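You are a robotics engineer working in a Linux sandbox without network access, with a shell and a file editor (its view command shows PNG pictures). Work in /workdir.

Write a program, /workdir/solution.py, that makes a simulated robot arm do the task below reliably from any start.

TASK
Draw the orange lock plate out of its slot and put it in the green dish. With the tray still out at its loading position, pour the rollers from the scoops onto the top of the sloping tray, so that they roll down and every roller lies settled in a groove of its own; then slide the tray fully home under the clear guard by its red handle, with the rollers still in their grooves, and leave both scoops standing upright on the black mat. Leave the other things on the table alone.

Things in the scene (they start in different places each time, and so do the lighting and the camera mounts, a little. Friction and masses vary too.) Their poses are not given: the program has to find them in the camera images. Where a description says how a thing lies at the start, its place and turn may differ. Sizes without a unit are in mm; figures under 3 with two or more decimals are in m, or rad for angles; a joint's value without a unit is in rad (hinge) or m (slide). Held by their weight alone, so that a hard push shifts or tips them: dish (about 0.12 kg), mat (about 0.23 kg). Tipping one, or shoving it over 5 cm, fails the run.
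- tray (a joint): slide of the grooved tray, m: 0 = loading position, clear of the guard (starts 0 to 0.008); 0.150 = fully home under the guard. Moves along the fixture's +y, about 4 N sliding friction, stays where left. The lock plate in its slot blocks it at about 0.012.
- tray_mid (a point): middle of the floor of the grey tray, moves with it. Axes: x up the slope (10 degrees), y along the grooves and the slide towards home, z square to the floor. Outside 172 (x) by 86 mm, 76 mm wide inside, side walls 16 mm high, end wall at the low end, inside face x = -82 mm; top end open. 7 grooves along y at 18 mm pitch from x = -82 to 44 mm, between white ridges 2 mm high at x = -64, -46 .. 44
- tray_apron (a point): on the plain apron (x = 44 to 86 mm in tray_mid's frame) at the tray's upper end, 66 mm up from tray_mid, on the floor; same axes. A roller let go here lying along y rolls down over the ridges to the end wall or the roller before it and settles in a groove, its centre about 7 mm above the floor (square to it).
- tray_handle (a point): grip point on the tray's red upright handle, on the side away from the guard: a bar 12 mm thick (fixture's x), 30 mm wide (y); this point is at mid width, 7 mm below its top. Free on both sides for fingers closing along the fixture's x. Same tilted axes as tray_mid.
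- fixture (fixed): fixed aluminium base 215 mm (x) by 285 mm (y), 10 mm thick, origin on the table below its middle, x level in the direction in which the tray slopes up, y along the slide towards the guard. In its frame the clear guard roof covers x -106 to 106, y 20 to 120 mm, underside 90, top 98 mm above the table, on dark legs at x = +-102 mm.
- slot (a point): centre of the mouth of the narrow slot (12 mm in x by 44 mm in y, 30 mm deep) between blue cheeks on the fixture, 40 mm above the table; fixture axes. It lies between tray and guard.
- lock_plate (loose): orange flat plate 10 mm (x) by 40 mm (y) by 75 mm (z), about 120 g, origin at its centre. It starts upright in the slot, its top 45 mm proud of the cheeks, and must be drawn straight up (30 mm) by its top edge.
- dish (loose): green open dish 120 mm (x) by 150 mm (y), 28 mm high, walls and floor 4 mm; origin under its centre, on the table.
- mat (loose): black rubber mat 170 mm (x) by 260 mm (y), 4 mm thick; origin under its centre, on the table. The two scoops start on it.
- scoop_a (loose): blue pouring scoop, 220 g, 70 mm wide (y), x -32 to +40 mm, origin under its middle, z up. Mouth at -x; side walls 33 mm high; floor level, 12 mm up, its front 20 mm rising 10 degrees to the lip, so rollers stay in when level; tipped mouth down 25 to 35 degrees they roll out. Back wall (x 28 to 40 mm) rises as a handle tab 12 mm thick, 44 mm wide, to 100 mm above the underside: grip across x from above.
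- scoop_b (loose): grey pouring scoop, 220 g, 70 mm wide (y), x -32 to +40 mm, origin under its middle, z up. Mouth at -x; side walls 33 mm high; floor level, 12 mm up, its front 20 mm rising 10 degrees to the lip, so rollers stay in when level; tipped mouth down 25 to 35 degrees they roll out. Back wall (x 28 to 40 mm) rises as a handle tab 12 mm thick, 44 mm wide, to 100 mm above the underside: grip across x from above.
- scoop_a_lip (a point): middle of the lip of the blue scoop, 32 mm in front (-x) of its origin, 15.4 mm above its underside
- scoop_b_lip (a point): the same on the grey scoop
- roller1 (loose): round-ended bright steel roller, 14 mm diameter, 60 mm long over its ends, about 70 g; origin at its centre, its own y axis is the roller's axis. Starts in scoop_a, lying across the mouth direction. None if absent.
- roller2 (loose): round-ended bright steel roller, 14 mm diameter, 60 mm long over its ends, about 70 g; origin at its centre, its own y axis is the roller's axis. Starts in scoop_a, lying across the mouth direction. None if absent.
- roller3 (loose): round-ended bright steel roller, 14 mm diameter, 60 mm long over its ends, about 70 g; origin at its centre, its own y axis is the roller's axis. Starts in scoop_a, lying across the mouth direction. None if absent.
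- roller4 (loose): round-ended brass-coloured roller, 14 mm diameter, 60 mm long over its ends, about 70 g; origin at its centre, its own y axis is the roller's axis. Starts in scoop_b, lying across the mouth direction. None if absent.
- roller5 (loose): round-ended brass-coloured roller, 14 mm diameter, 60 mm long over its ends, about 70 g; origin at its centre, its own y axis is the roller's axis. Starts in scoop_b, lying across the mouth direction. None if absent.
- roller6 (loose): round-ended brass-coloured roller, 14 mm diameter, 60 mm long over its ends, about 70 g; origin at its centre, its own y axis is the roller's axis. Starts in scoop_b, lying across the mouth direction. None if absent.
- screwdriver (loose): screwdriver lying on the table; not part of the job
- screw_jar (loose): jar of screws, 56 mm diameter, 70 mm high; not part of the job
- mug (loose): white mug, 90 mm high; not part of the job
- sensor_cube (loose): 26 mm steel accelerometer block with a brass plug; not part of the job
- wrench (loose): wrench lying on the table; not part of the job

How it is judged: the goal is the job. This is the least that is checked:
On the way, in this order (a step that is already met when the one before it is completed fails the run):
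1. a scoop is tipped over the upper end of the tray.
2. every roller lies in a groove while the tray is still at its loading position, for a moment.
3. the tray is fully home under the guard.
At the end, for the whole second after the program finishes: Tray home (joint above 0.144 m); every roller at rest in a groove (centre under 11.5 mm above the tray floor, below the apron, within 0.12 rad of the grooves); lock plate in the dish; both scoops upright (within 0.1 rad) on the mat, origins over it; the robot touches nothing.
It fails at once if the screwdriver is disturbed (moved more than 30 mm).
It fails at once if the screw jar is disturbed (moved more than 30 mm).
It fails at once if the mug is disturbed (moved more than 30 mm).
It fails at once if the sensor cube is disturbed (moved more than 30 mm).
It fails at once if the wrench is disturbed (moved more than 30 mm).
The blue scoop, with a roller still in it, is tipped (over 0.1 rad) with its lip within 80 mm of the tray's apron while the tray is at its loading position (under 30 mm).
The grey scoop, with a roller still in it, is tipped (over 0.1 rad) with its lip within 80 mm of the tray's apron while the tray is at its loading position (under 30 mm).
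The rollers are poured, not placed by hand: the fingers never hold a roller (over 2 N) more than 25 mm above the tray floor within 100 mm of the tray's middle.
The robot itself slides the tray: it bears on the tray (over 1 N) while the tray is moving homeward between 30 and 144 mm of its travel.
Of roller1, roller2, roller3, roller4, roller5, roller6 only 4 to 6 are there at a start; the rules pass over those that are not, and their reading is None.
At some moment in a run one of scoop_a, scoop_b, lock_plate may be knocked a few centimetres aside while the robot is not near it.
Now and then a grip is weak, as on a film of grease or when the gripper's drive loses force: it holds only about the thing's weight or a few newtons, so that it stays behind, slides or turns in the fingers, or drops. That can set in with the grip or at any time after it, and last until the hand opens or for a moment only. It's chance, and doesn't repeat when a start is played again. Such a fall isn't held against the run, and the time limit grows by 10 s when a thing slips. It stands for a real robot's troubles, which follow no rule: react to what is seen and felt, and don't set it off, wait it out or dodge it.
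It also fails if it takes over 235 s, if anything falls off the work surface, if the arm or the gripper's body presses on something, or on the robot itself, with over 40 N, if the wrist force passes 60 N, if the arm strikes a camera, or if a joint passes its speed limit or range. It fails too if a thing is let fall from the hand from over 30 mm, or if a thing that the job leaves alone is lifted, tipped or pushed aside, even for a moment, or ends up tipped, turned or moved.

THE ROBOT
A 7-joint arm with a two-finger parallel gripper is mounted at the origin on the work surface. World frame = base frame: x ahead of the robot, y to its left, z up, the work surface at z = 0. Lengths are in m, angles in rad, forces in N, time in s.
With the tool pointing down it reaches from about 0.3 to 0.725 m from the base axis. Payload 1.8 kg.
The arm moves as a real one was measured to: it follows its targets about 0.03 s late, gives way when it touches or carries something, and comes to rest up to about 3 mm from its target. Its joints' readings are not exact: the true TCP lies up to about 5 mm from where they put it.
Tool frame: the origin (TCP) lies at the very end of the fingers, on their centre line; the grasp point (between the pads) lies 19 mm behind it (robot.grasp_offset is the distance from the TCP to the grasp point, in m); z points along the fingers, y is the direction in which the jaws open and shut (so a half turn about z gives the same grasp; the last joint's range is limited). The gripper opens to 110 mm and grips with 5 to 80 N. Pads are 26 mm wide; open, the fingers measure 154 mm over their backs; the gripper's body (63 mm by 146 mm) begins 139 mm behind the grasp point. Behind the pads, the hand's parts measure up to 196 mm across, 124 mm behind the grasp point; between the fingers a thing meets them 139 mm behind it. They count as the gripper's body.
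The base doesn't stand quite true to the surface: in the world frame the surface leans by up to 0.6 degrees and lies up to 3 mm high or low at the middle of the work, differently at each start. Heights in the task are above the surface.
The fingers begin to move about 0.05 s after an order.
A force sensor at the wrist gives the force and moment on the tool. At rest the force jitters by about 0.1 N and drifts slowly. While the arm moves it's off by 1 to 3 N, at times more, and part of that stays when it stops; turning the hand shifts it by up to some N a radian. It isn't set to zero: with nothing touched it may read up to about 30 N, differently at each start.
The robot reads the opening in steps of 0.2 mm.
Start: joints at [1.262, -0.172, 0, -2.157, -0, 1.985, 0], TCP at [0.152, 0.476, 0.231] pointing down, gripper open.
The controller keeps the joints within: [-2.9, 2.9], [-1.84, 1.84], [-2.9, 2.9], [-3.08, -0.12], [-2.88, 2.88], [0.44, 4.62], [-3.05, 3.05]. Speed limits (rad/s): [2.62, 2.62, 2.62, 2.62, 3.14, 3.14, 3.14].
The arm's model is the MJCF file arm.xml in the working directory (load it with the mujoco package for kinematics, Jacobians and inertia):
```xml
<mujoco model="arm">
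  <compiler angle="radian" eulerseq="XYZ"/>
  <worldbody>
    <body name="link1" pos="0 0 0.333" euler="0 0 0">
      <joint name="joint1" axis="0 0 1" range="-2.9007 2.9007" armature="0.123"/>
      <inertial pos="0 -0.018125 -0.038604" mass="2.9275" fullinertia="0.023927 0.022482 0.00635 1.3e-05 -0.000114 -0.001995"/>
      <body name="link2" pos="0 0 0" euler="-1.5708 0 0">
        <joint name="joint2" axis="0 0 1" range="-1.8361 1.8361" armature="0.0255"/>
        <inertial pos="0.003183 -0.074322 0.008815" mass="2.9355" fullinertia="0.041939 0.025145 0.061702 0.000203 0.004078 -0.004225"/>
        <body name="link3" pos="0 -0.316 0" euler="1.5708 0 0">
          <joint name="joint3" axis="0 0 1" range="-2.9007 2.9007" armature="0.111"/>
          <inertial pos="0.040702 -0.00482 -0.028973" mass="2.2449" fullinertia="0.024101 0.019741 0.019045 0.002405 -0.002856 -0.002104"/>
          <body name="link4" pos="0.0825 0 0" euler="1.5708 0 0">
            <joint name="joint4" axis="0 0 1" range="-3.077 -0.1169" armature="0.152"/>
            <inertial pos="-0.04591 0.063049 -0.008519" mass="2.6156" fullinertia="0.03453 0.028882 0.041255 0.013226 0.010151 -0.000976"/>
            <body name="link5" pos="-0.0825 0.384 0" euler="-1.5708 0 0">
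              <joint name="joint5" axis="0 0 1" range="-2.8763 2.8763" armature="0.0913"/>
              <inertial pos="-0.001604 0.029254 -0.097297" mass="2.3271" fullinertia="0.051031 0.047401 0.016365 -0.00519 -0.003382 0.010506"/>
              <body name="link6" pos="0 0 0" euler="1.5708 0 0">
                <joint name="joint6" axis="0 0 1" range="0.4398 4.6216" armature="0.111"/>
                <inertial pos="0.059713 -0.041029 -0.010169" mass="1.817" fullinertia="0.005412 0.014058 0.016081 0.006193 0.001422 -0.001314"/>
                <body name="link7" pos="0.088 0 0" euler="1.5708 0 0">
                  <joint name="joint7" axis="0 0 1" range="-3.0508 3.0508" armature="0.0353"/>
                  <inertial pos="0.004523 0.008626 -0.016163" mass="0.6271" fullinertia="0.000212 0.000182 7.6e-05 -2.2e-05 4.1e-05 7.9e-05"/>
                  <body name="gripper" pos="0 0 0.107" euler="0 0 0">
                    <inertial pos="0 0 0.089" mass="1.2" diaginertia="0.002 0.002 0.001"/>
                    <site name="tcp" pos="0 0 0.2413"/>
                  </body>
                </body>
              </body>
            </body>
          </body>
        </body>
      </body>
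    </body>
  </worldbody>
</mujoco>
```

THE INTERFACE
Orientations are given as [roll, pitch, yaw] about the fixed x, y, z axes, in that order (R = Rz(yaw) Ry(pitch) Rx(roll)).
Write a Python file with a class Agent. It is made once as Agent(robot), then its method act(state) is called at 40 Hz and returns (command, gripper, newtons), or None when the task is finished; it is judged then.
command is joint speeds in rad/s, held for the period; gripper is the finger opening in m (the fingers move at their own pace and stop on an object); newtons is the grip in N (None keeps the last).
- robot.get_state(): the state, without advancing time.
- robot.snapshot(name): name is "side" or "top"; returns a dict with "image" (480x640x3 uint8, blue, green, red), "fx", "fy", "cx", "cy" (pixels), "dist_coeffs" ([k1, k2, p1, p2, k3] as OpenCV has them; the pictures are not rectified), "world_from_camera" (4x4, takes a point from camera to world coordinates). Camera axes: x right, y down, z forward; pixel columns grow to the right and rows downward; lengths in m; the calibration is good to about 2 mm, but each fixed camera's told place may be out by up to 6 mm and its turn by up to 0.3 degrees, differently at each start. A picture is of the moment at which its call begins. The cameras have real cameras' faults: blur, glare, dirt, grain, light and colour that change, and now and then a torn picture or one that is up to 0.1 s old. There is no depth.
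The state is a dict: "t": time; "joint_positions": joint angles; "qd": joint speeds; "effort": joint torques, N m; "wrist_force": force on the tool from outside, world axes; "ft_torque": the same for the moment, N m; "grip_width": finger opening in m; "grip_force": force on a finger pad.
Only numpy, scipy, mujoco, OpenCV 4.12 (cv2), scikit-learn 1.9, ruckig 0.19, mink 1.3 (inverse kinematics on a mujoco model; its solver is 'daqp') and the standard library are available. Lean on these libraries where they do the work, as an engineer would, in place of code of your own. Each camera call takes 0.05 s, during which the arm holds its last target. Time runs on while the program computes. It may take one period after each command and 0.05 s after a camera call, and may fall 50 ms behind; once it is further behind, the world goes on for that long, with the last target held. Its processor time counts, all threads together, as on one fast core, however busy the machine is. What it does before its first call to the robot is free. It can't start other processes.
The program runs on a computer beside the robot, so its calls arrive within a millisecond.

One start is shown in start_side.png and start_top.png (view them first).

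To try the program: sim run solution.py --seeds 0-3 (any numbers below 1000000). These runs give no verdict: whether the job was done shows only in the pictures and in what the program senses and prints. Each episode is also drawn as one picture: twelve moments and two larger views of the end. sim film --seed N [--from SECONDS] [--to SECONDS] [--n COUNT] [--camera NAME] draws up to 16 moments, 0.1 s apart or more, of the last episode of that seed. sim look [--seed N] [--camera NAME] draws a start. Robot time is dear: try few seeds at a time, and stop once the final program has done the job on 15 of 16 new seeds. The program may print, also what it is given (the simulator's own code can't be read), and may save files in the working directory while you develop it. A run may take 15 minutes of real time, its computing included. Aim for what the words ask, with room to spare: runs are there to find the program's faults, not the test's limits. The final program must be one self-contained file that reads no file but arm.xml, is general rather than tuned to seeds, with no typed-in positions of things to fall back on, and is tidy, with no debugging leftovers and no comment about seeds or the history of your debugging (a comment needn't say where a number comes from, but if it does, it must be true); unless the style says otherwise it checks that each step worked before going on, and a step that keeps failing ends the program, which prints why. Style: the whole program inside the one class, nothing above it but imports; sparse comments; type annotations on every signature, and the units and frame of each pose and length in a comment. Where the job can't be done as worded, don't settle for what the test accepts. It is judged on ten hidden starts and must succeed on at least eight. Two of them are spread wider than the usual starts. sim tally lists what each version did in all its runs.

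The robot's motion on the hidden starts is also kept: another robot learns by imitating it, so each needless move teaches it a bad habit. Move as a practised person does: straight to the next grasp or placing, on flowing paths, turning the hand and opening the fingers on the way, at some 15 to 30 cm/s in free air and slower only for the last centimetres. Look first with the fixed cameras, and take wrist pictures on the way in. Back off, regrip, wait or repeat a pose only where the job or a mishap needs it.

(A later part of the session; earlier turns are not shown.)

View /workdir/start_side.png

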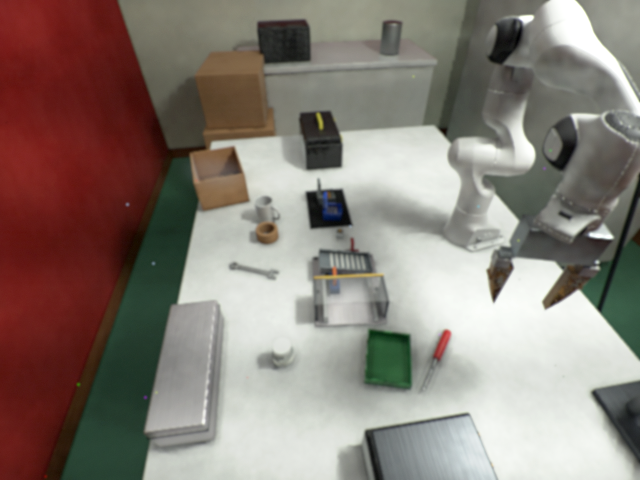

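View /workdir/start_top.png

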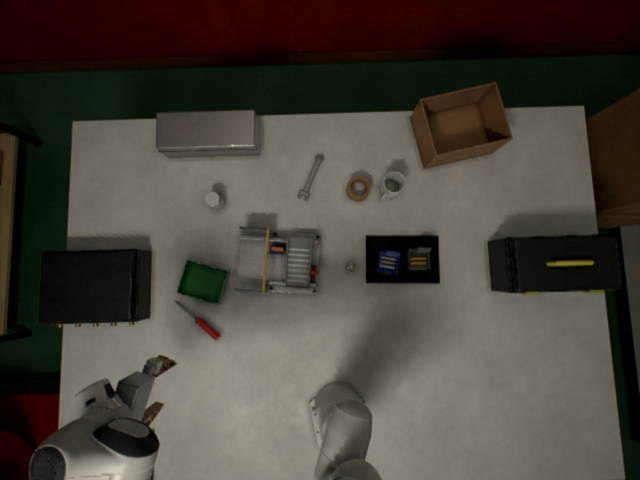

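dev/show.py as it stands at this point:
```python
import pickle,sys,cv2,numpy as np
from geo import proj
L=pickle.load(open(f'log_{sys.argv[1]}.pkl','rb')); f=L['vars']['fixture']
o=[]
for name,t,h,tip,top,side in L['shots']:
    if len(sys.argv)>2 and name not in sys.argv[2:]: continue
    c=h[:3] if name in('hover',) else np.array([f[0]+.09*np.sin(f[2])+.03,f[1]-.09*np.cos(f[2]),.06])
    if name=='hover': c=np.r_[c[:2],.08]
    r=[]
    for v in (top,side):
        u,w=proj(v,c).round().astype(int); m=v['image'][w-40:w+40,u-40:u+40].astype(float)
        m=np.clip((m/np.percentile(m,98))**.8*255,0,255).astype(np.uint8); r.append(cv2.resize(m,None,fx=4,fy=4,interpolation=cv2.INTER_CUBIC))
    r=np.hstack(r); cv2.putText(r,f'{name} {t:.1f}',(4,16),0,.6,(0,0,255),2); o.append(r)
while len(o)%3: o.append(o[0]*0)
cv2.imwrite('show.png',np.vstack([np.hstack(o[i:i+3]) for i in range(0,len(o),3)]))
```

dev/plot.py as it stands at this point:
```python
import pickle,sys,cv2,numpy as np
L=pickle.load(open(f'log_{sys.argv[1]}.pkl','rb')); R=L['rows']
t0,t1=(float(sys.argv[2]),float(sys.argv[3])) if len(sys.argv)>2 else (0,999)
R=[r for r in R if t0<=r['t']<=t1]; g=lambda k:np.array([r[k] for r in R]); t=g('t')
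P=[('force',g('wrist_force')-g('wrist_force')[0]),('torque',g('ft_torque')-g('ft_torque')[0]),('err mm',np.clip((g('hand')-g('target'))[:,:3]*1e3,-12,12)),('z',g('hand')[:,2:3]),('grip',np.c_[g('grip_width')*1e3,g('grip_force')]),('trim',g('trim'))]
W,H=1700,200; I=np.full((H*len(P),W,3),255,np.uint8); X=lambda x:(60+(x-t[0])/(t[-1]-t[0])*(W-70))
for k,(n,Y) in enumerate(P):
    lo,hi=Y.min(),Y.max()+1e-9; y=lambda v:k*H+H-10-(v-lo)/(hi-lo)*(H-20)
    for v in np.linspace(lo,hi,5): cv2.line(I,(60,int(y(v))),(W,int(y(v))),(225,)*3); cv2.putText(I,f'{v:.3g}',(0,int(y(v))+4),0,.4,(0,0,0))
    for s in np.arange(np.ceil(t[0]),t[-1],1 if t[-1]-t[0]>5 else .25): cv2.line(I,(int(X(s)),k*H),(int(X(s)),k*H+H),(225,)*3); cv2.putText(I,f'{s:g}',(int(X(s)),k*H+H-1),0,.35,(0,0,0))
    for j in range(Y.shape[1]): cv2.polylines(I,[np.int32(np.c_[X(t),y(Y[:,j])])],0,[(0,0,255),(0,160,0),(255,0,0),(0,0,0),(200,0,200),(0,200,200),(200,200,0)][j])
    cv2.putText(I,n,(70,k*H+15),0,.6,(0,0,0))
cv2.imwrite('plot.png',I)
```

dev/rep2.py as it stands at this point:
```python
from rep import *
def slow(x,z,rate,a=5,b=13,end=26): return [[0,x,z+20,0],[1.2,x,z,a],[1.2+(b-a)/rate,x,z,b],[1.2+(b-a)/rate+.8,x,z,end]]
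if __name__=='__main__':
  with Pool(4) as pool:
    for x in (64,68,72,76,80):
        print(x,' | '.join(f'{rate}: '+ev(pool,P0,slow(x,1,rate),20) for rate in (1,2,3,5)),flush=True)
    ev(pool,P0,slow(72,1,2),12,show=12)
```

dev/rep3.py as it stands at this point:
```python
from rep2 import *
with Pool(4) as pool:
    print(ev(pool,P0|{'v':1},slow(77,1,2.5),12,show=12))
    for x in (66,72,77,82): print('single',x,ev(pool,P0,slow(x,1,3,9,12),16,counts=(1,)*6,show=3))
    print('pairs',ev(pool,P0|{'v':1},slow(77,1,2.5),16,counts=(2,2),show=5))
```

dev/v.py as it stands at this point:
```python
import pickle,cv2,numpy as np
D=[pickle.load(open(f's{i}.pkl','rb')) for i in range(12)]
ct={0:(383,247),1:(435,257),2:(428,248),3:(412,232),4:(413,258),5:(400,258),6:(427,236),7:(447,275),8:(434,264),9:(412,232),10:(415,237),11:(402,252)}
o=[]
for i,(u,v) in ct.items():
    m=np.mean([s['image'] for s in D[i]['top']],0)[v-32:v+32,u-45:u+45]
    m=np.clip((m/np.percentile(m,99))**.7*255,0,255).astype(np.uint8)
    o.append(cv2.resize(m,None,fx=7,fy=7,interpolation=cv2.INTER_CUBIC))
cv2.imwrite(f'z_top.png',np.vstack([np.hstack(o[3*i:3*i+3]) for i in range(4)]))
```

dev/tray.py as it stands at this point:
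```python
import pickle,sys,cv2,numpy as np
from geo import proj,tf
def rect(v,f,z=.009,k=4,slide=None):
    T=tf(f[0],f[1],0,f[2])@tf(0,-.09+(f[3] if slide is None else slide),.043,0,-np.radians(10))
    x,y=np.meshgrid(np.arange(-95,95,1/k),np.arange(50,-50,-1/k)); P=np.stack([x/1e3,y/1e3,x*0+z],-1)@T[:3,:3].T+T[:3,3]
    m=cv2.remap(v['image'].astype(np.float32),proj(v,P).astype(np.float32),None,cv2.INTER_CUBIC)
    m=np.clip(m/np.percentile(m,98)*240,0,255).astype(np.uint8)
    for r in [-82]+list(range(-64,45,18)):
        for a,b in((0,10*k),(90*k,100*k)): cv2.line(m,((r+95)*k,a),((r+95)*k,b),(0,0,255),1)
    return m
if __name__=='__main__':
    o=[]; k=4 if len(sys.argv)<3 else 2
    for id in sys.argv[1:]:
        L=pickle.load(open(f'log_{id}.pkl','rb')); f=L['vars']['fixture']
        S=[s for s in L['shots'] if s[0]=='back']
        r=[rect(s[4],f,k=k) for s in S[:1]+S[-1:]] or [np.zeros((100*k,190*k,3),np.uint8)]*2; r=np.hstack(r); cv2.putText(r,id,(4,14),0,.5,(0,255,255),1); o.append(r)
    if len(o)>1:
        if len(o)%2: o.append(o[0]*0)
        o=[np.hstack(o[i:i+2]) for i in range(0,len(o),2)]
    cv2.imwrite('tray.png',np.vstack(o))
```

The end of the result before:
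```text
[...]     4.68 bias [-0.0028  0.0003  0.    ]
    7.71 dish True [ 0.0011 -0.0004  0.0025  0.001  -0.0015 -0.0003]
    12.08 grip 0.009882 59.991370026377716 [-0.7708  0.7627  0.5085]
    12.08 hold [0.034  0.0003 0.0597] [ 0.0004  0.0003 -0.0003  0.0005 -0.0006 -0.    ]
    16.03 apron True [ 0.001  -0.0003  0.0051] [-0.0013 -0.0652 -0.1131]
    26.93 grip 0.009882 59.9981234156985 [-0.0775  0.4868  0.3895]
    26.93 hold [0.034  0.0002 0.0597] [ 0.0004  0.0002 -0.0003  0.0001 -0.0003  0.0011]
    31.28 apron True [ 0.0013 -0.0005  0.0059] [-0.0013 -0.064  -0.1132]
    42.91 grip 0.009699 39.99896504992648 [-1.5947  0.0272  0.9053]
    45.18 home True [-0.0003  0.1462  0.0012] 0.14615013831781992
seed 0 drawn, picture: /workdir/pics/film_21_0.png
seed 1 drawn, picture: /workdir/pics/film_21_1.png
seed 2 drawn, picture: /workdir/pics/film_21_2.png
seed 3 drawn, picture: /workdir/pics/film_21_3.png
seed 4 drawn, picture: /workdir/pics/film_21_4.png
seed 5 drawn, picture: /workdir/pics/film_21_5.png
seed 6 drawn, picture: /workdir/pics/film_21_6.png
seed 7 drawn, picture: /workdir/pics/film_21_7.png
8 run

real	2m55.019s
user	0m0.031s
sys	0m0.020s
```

```bash
cd /workdir/dev; python tray.py 4483685 4408869 4399003 4428080 4389993 4408323 4765400 4217354; python show.py 4399003; python plot.py 4399003 10 32
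```

View /workdir/dev/tray.png

View /workdir/dev/show.png

View /workdir/dev/plot.png

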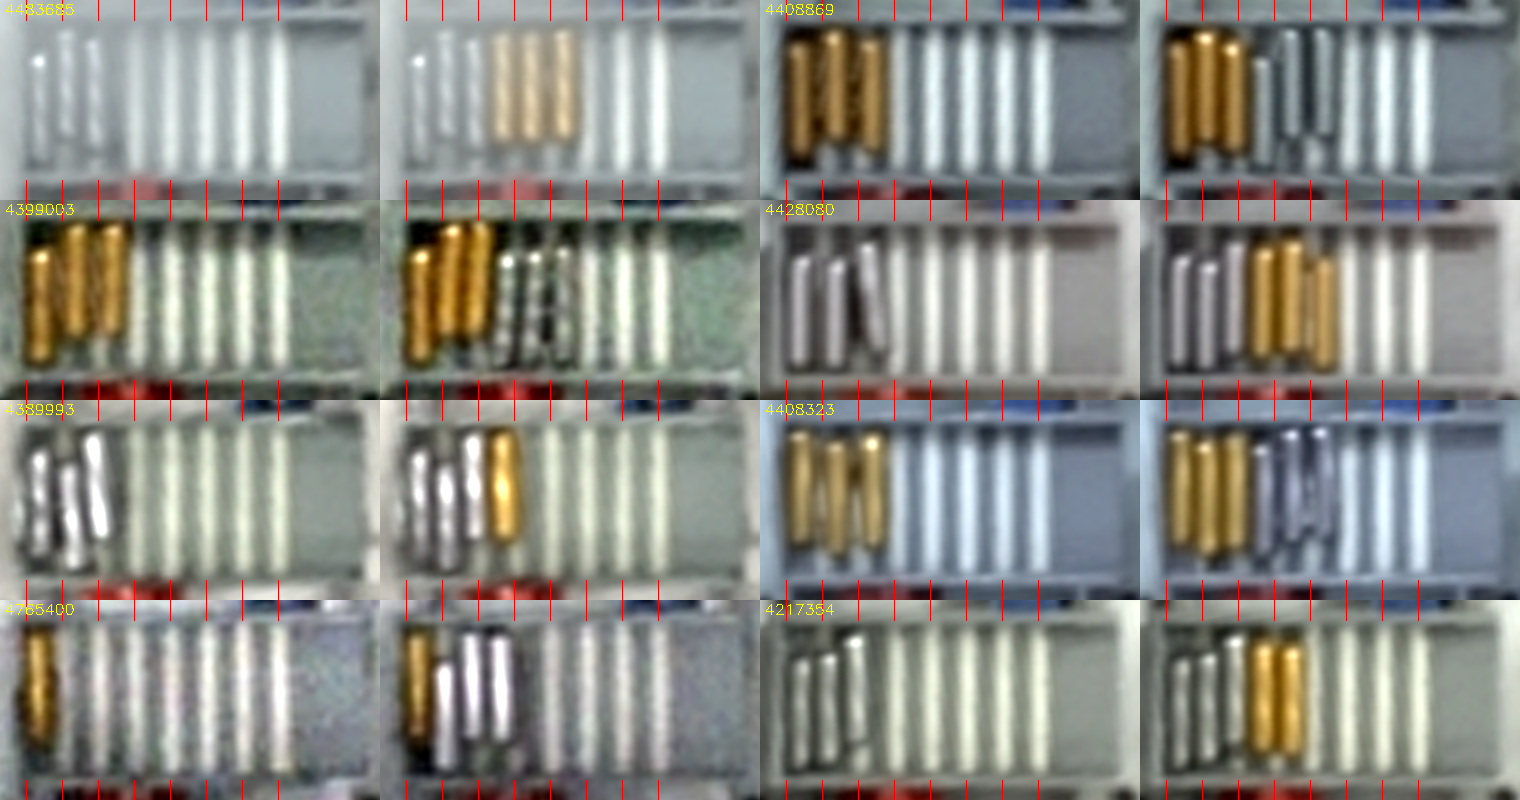

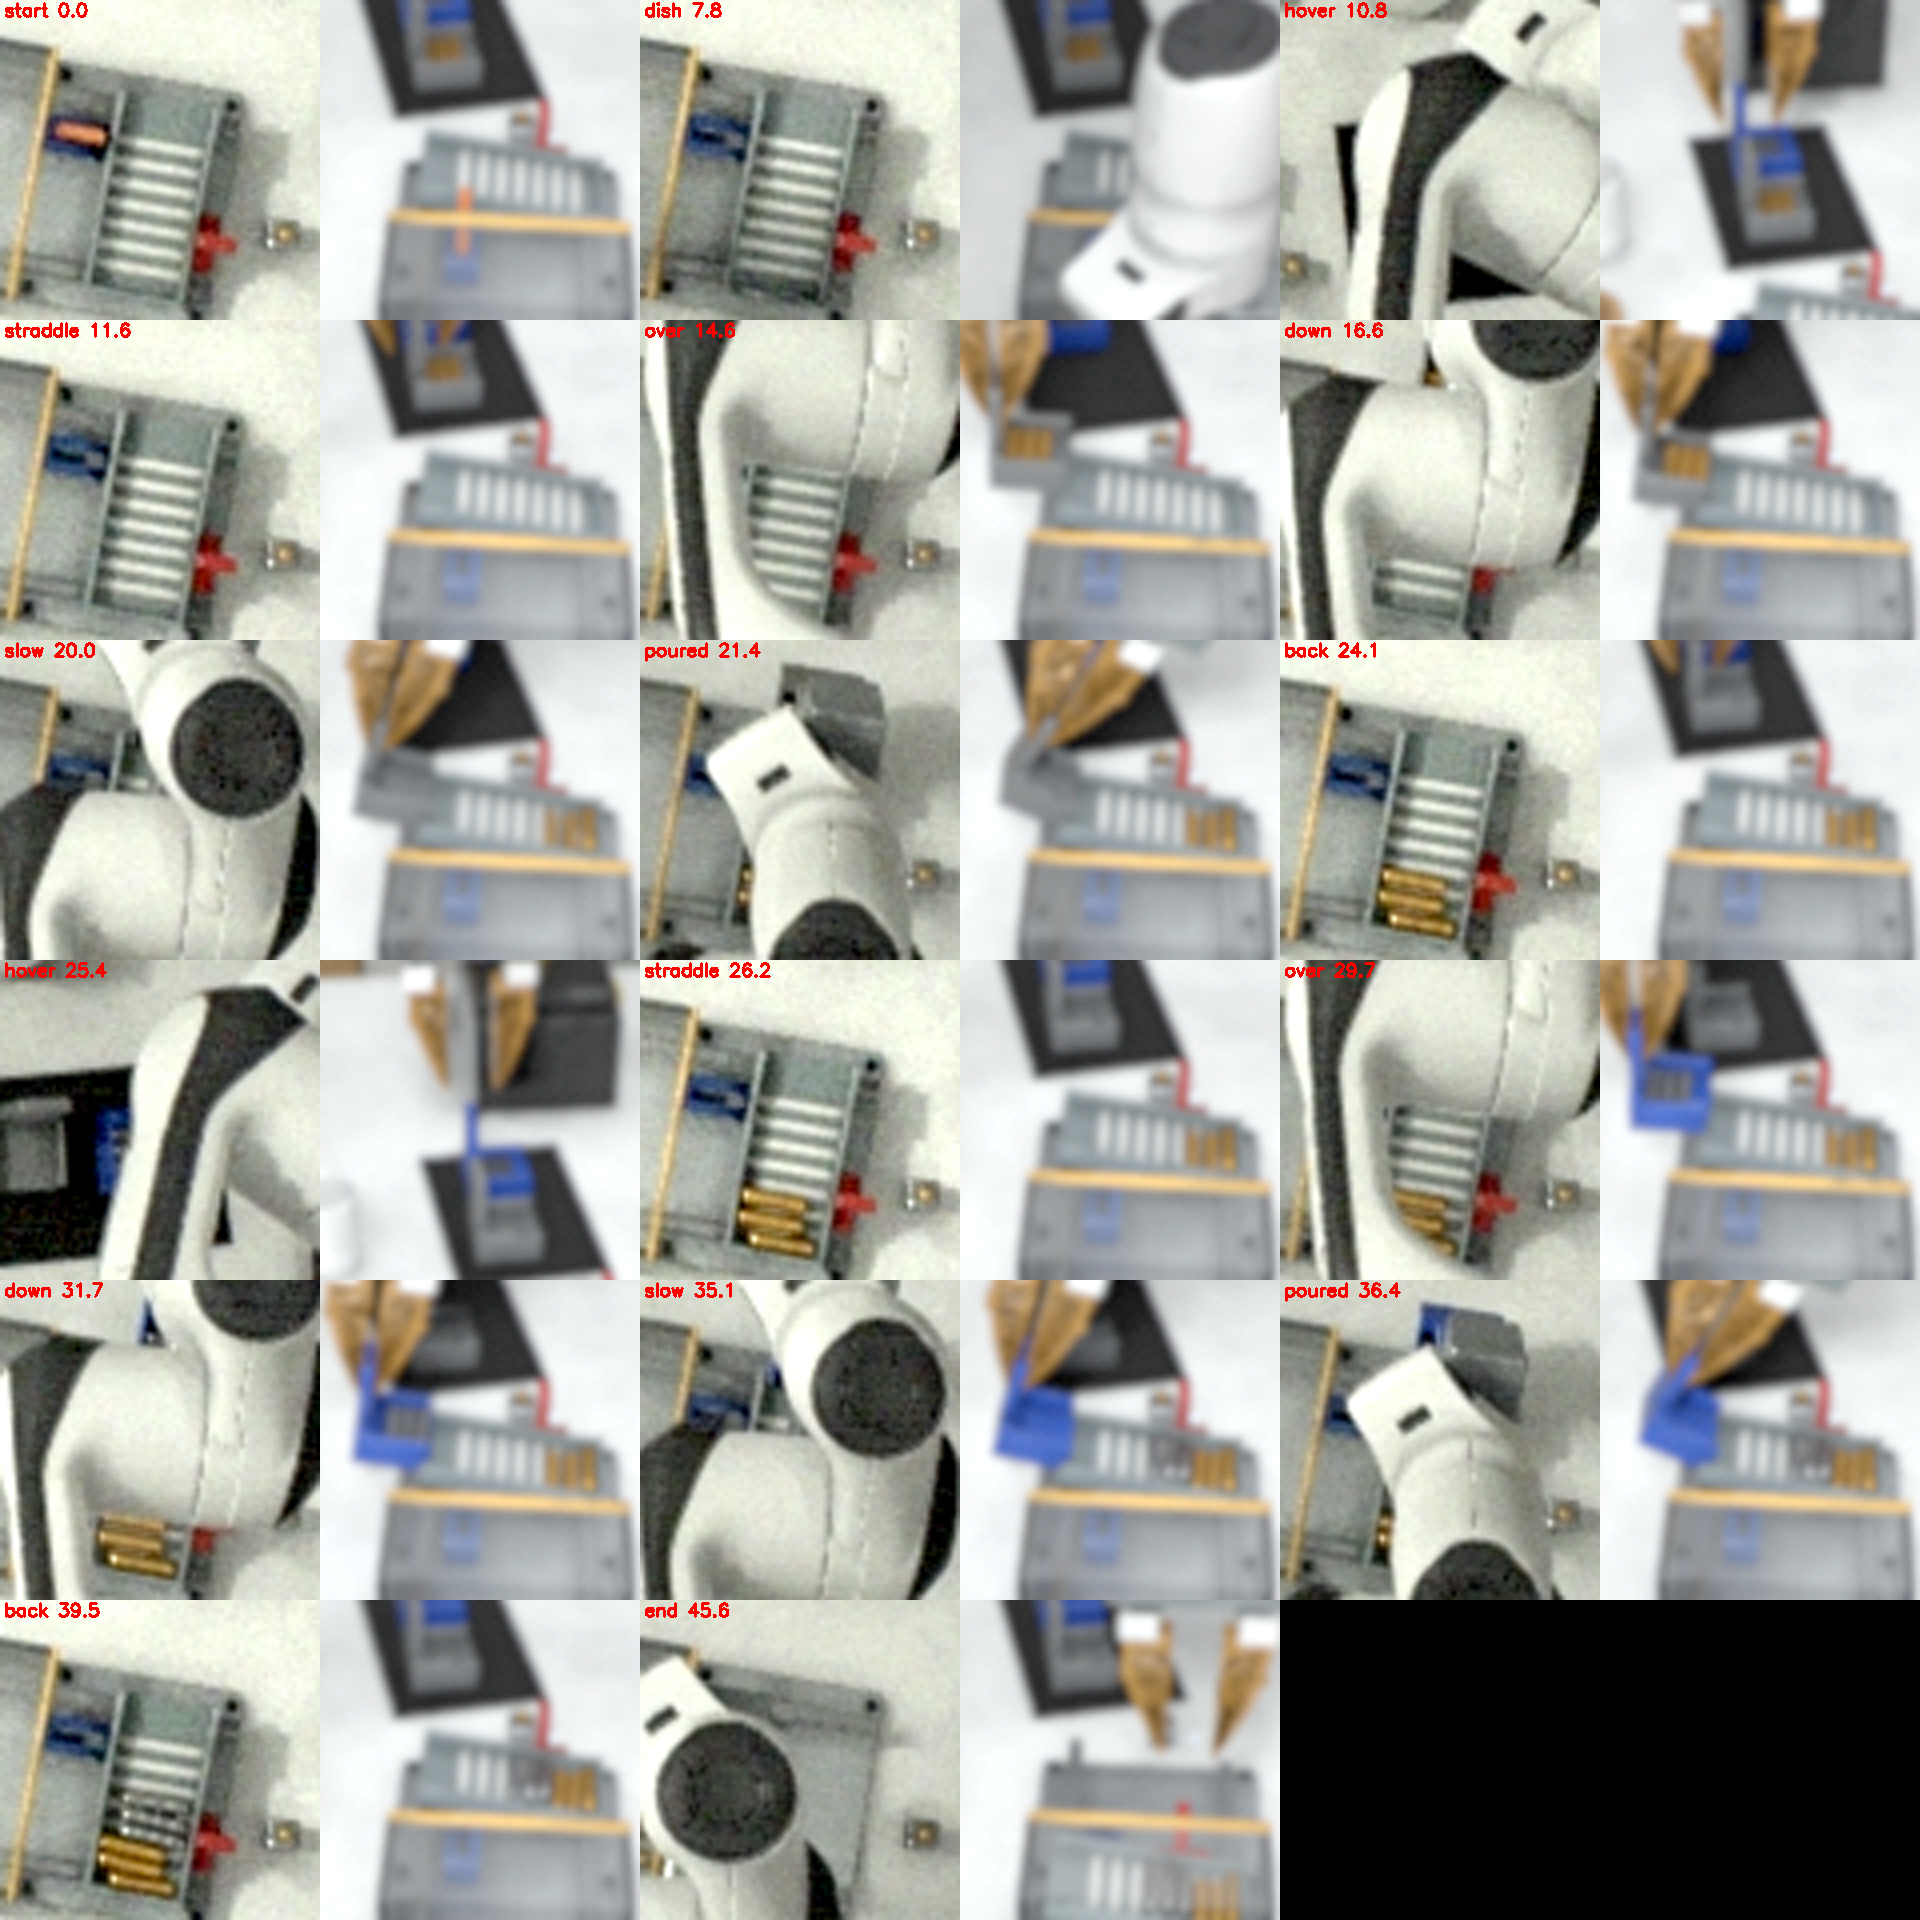

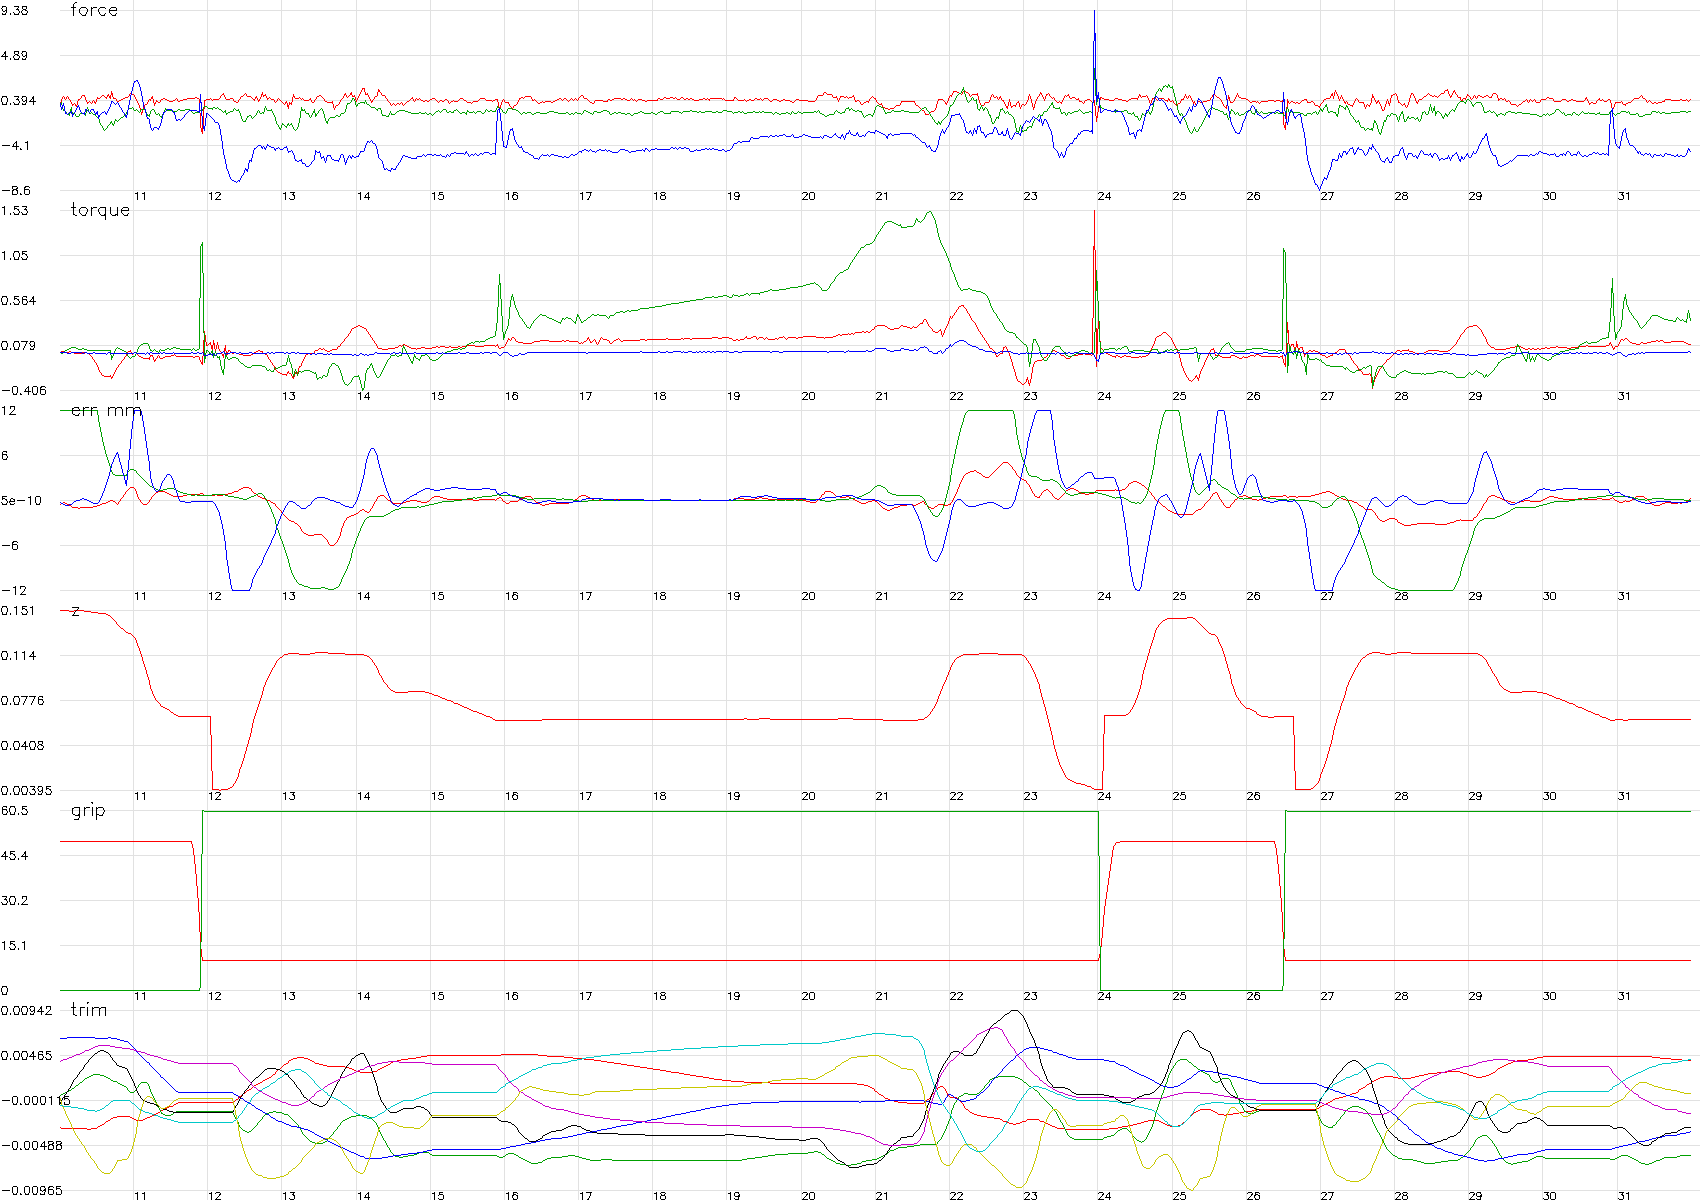

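```bash
cd /workdir/dev; cat > pf.py <<'E'
import pickle,sys,cv2,numpy as np
ids=sys.argv[1:]; I=np.full((150*len(ids),1600,3),255,np.uint8)
for k,id in enumerate(ids):
    L=pickle.load(open(f'log_{id}.pkl','rb')); R=L['rows']; t=np.array([r['t'] for r in R]); F=np.array([r['wrist_force'] for r in R]); H=np.array([r['hand'] for r in R])
    for j,s in enumerate([s for s in L['shots'] if s[0]=='over'][:2]):
        m=(t>s[1])&(t<s[1]+6.4); X=j*800+(t[m]-s[1])*120
        for a in range(3): cv2.polylines(I,[np.int32(np.c_[X,k*150+120-(F[m,a]-F[m,a][:8].mean())*25])],0,[(180,180,255),(0,190,0),(255,0,0)][a])
        for u in np.arange(0,6.4,.5):
            x=int(j*800+u*120); cv2.line(I,(x,k*150),(x,k*150+150),(220,)*3); cv2.putText(I,'%.1f'%np.degrees(-np.interp(s[1]+u,t,H[:,4])),(x,k*150+148),0,.35,(0,0,0))
    cv2.putText(I,id,(0,k*150+15),0,.5,(0,0,0))
cv2.imwrite('plot.png',I)
E
python pf.py 4483685 4408869 4399003 4428080 4389993 4408323 4765400 4217354
cat > rep3.py <<'E'
from rep2 import *
with Pool(4) as pool:
  for ch in [{'tc':.01},{'tc':.02},{'tc':.01,'mu':.25},{'tc':.01,'mu':.6,'roll':.0002},{'tc':.01,'r':.007},{'tc':.004,'r':.007},{'tc':.01,'roll':.0003}]:
    P=P0|ch; print(ch)
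    print(ev(pool,P|{'v':1},slow(76,2,2.3,6,15),8,show=2))
    print('single',ev(pool,P,slow(76,2,3,10,15),8,counts=(1,)*6))
E
OMP_NUM_THREADS=1 python rep3.py
```

View /workdir/dev/plot.png

```text
{'tc': 0.01}
     [-75. -58. -40.] [-75. -58. -40. -21.  -4.  14.] [(2.45, 8.9), (2.68, 9.4), (3.14, 10.5), (2.44, 8.9), (2.66, 9.4), (3.06, 10.3)]
     [-75. -58. -40.] [-75. -58. -40. -22.  -4.  14.] [(2.36, 8.7), (2.58, 9.2), (3.41, 11.1), (2.36, 8.7), (2.61, 9.2), (3.45, 11.2)]
ok 8 own 5 apron 0 / 8
single ok 8 own 7 apron 0 / 8
{'tc': 0.02}
     [-75. -61. -47.] [-75. -62. -49. -36. -22.  -4.] [(2.46, 8.9), (2.74, 9.5), (3.38, 11.0), (2.43, 8.8), (2.7, 9.4), (3.37, 11.0)]
     [-75. -61. -47.] [-75. -62. -49. -36. -22.  -4.] [(2.34, 8.6), (2.61, 9.2), (3.54, 11.4), (2.36, 8.7), (2.65, 9.3), (3.58, 11.5)]
ok 8 own 8 apron 0 / 8
single ok 8 own 8 apron 0 / 8
{'tc': 0.01, 'mu': 0.25}
     [-75. -61. -47.] [-75. -61. -49. -35. -21.  -4.] [(1.91, 7.6), (2.23, 8.4), (3.86, 12.1), (1.92, 7.7), (2.23, 8.4), (3.85, 12.1)]
     [-75. -61. -48.] [-75. -61. -48. -35. -21.  -4.] [(1.87, 7.5), (2.28, 8.5), (3.84, 12.1), (1.87, 7.5), (2.14, 8.2), (3.84, 12.1)]
ok 8 own 2 apron 0 / 8
single ok 8 own 1 apron 0 / 8
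{'tc': 0.01, 'mu': 0.6, 'roll': 0.0002}
     [-75. -58. -40.] [-75. -58. -40. -22.  -4.  14.] [(3.66, 11.7), (3.84, 12.1), (4.02, 12.5), (3.67, 11.7), (3.86, 12.1), (4.01, 12.5)]
     [-75. -58. -40.] [-75. -58. -40. -22.  -4.  14.] [(3.55, 11.4), (3.75, 11.9), (3.92, 12.3), (3.54, 11.4), (3.73, 11.8), (3.93, 12.3)]
ok 8 own 7 apron 0 / 8
single ok 8 own 8 apron 0 / 8
{'tc': 0.01, 'r': 0.007}
     [-75. -57. -39.] [-75. -62. -48. -35. -21.  -3.] [(2.45, 8.9), (2.68, 9.4), (3.14, 10.5), (2.44, 8.9), (2.66, 9.4), (3.06, 10.3)]
     [-75. -57. -39.] [-75. -57. -39. -21.  -3.  15.] [(2.36, 8.7), (2.58, 9.2), (3.41, 11.1), (2.36, 8.7), (2.61, 9.2), (3.45, 11.2)]
ok 8 own 2 apron 0 / 8
single ok 8 own 6 apron 0 / 8
{'tc': 0.004, 'r': 0.007}
     [-75. -61. -47.] [-75. -61. -48. -34. -20.  -3.] [(2.44, 8.9), (2.65, 9.3), (3.12, 10.4), (2.45, 8.9), (2.68, 9.4), (3.07, 10.3)]
     [-75. -57. -39.] [-75. -61. -48. -34. -20.  -3.] [(2.37, 8.7), (2.58, 9.2), (3.29, 10.8), (2.35, 8.6), (2.59, 9.2), (3.59, 11.5)]
ok 8 own 0 apron 0 / 8
single ok 8 own 8 apron 0 / 8
{'tc': 0.01, 'roll': 0.0003}
     [-75. -58. -40.] [-75. -58. -40. -22.  -4.  14.] [(3.28, 10.8), (3.49, 11.3), (3.84, 12.1), (3.27, 10.8), (3.5, 11.3), (4.36, 13.3)]
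     [-75. -58. -40.] [-75. -58. -40. -22.  -4.  14.] [(3.19, 10.6), (3.42, 11.1), (4.34, 13.2), (3.18, 10.6), (3.41, 11.1), (4.48, 13.5)]
ok 8 own 6 apron 0 / 8
single ok 8 own 8 apron 0 / 8
```

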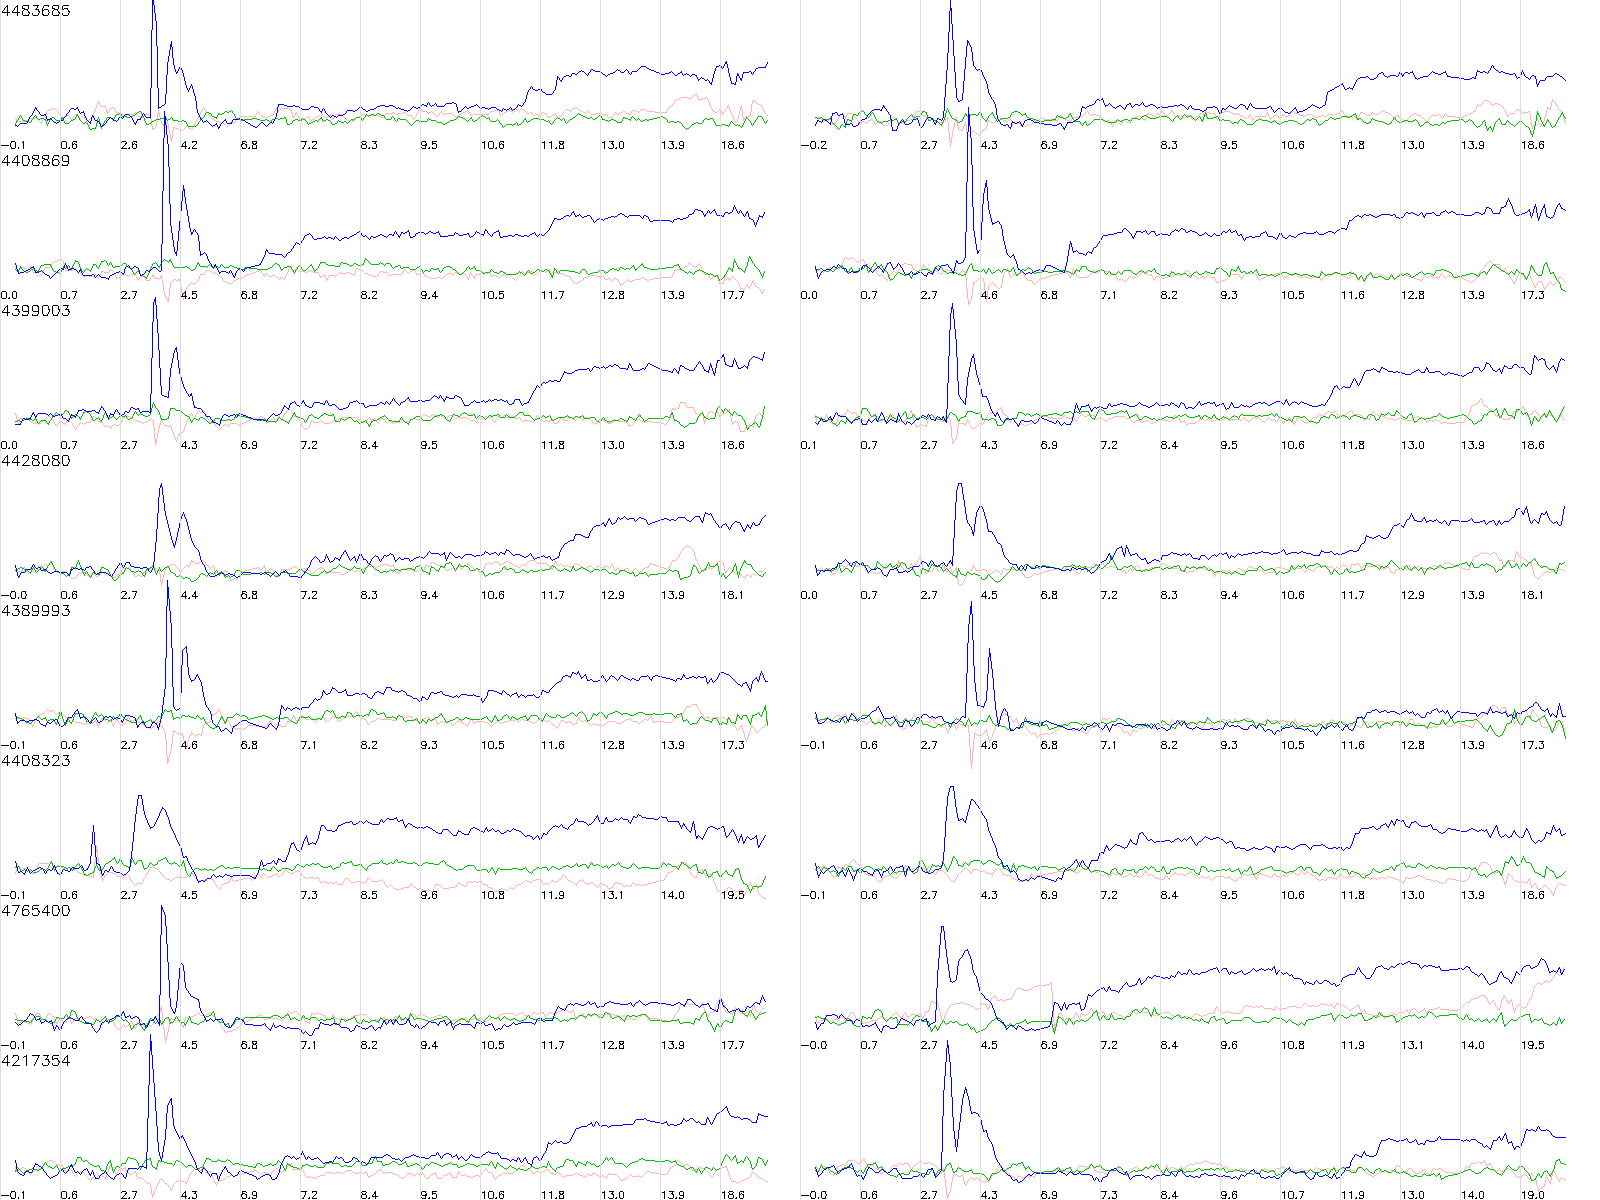

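```bash
cd /workdir/dev; cat > v.py <<'E'
import pickle,cv2,numpy as np
o=[]
for i,c,(u,v) in ((0,'side',(545,285)),(10,'side',(545,285)),(7,'top',(150,375)),(5,'top',(150,375))):
    m=np.mean([s['image'] for s in pickle.load(open(f's{i}.pkl','rb'))[c]],0)[v-45:v+45,u-70:u+70]
    m=np.clip(m/np.percentile(m,99)*255,0,255).astype(np.uint8); o.append(cv2.resize(m,None,fx=6,fy=6,interpolation=cv2.INTER_CUBIC))
cv2.imwrite('z_top.png',np.vstack([np.hstack(o[:2]),np.hstack(o[2:])]))
E
python v.py
```

View /workdir/dev/z_top.png

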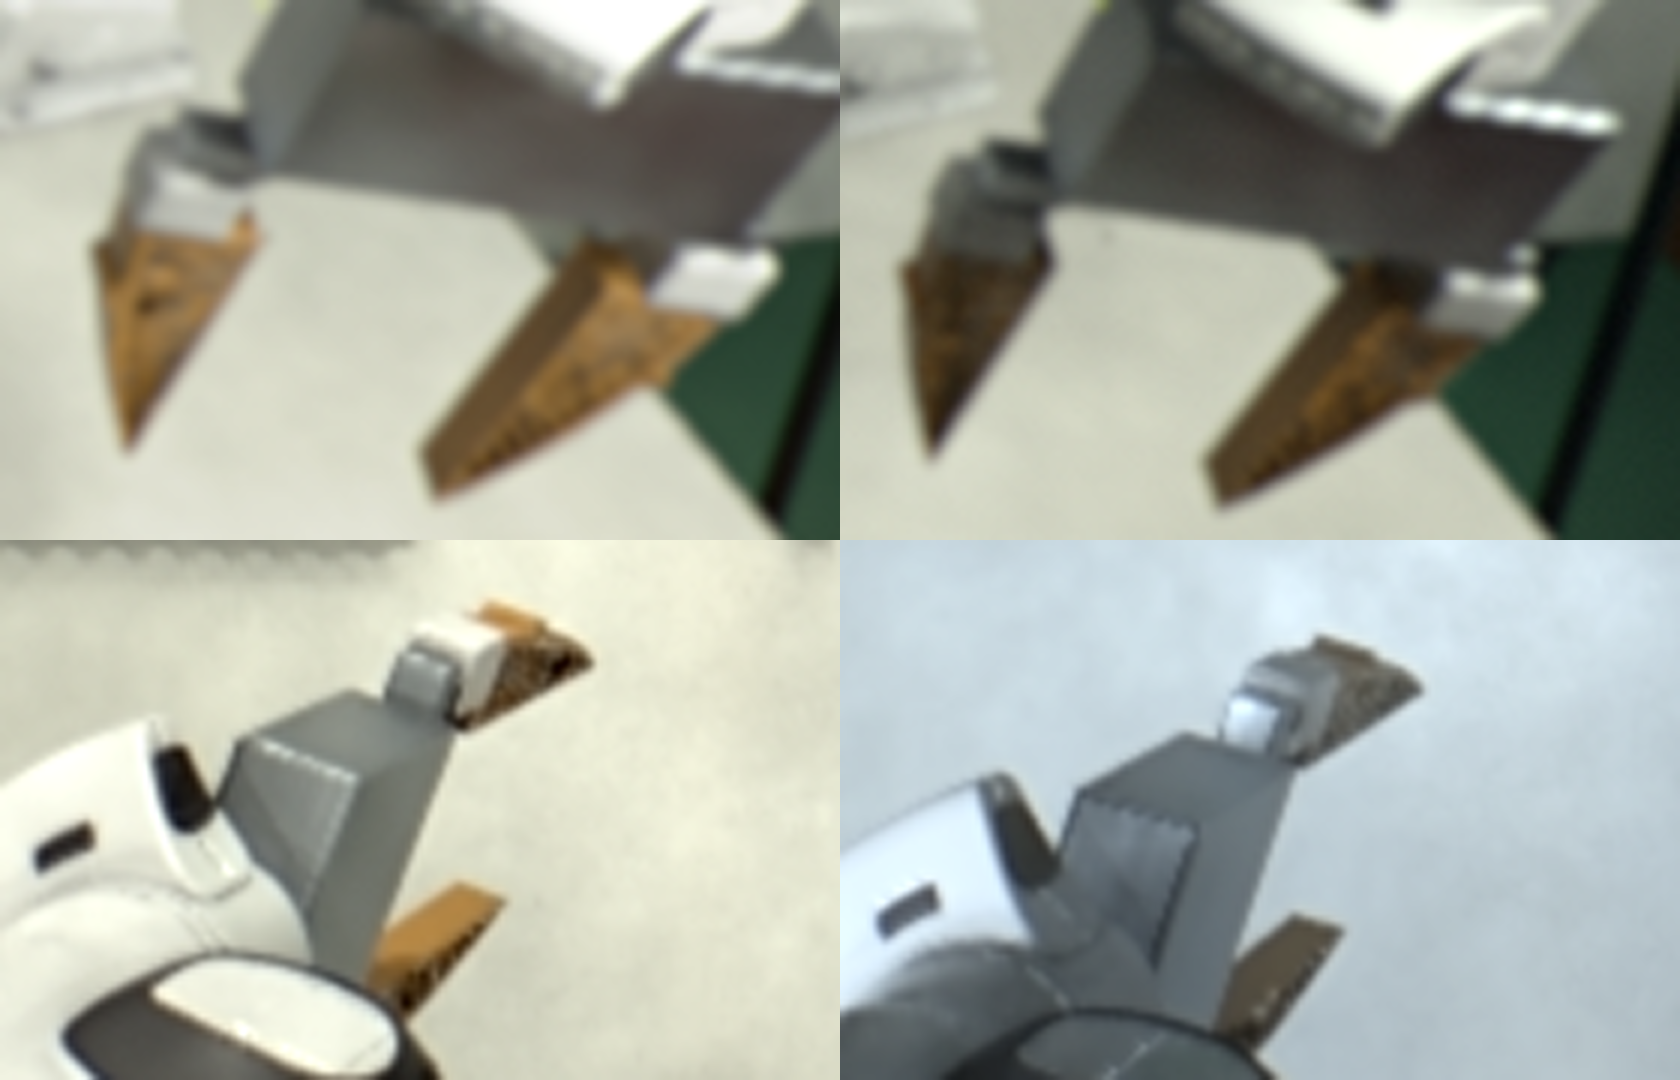

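```bash
cd /workdir/dev; cat > rep5.py <<'E'
import mujoco,numpy as np
from multiprocessing import Pool
from scipy.ndimage import gaussian_filter1d as gf
S=np.radians(10)
def trial(a):
    n,w,ex,mu,tc,K=a; r=.004
    ridge=''.join(f'<geom type="capsule" size="{r}" fromto="{x/1e3} -.036 {.002-r} {x/1e3} .036 {.002-r}"/>' for x in range(-64,45,18))
    rol=''.join(f'<body pos="{-.075+.014*i} {.004*(-1)**i} .0092"><freejoint/><geom type="capsule" size=".007 .023" euler="1.5708 0 0" mass=".07" condim="6" friction="{mu} .002 .00005" priority="1"/></body>' for i in range(n))
    V=' '.join(f'{sx*(w/2+z*.35)} {sy*.013} {z}' for sx in(-1,1) for sy in(-1,1) for z in(0,.04))
    m=mujoco.MjModel.from_xml_string(f'''<mujoco><compiler angle="radian"/><option timestep=".001" cone="elliptic" impratio="5" integrator="implicitfast" gravity="{-9.81*np.sin(S)} 0 {-9.81*np.cos(S)}"/><asset><mesh name="f" vertex="{V}"/></asset><default><geom solref="{tc} 1" solimp=".95 .99 .001"/></default><worldbody>
<geom type="plane" size="1 1 .1"/><geom type="box" size=".086 .0025 .008" pos="0 .0405 .008"/><geom type="box" size=".086 .0025 .008" pos="0 -.0405 .008"/><geom type="box" size=".002 .043 .008" pos="-.084 0 .008"/>{ridge}
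<body gravcomp="1"><joint name="x" type="slide" axis="1 0 0" damping="80"/><joint name="z" type="slide" axis="0 0 1" damping="100"/><geom type="mesh" mesh="f" mass="3" friction="1" priority="2"/></body>{rol}</worldbody><actuator><position joint="x" kp="1200"/><position joint="z" kp="1500"/></actuator></mujoco>''')
    d=mujoco.MjData(m); K=np.array(K,float); t=np.arange(0,K[-1,0]+.7,.001)
    X=np.stack([gf(np.interp(t,K[:,0],K[:,j]),80) for j in(1,2)],1)/1e3+[ex/1e3,0]; d.qpos[:2]=X[0]; fm=0
    for i in range(len(t)):
        if i<150: d.qvel[2:]*=.9
        d.ctrl[:]=X[i]; mujoco.mj_step(m,d); fm=max(fm,np.abs(d.qfrc_constraint[:2]).max()*(i%20==0))
    x=np.sort(d.xpos[2:,0]*1e3); own=np.all(np.diff(x)>16) and x[-1]<44
    return own,x.round(),fm
if __name__=='__main__':
  with Pool(4) as pool:
    for w in (.003,.008):
      for z in (4,8):
       for x1,x2 in ((-42,-48),(-38,-48),(-34,-48),(-28,-48),(-20,-48)):
        K=[[0,-54,22],[.3,-54,22],[1,-54,z],[1+(x1+54)/30,x1,z],[1.1+(x1+54)/30+(x1-x2)/20,x2,z+1],[1.6+(x1+54)/30+(x1-x2)/20,x2,25]]
        o=[]
        for n in (4,5,6):
            R=pool.map(trial,[(n,w,ex,.25,.008,K) for ex in range(-6,7,1)]); o.append(''.join('#' if r[0] else '.' for r in R))
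        print(w,z,x1,*o,R[6][1],round(max(r[2] for r in R)),flush=True)
E
time OMP_NUM_THREADS=1 python rep5.py
```

```text
0.003 4 -42 ###########.. ..########... ......####... [-75. -58. -40. -22.  -4.  14.] 32
0.003 4 -38 ###########.. ##########... ..########... [-75. -58. -40. -22.  -4.  14.] 39
0.003 4 -34 ###########.. ##########... ##########... [-75. -58. -40. -22.  -4.  14.] 39
0.003 4 -28 #.#########.. ##########... ##########... [-75. -58. -40. -22.  -4.  14.] 39
0.003 4 -20 ###########.. ##########... ##########... [-75. -58. -22.  -4.  14.  32.] 39
0.003 8 -42 ##########... ...#######... .......##.... [-75. -61. -48. -34. -20.  -4.] 29
0.003 8 -38 ##########... ##########... ....######... [-75. -58. -40. -22.  -4.  14.] 30
0.003 8 -34 ##########... ##########... ##########... [-75. -58. -40. -22.  -4.  14.] 30
0.003 8 -28 ##########... ##########... ##########... [-75. -58. -40. -22.  -4.  14.] 30
0.003 8 -20 ##########... ##########... ##########... [-75. -58. -22.  -4.  14.  32.] 30
0.008 4 -42 ########..... ..#####...... ...#####..... [-75. -58. -40. -22.  -4.  14.] 39
0.008 4 -38 ########..... #.#####...... ...#####..... [-75. -58. -40. -22.  -4.  14.] 44
0.008 4 -34 ########..... #######...... ...#####..... [-75. -58. -40. -22.  -4.  14.] 44
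0.008 4 -28 ########..... #######...... ########..... [-75. -58. -40. -22.  -4.  14.] 44
0.008 4 -20 ########..... #######...... ########..... [-75. -58. -22.  -4.  14.  32.] 44
0.008 8 -42 ######....... .##.......... ............. [-75. -63. -52. -38. -22.  -4.] 43
0.008 8 -38 #####........ ###.......... .##.......... [-75. -64. -52. -38. -22.  -4.] 43
0.008 8 -34 #####........ ###.......... .##.......... [-75. -64. -52. -38. -22.  -4.] 43
0.008 8 -28 #####........ ###.......... ###.......... [-75. -63. -52. -38. -22.  -4.] 43
0.008 8 -20 ####......... ###.......... ###.......... [-75. -63. -52. -38. -22.  -4.] 43

real	3m10.659s
user	10m47.446s
sys	0m0.522s
```

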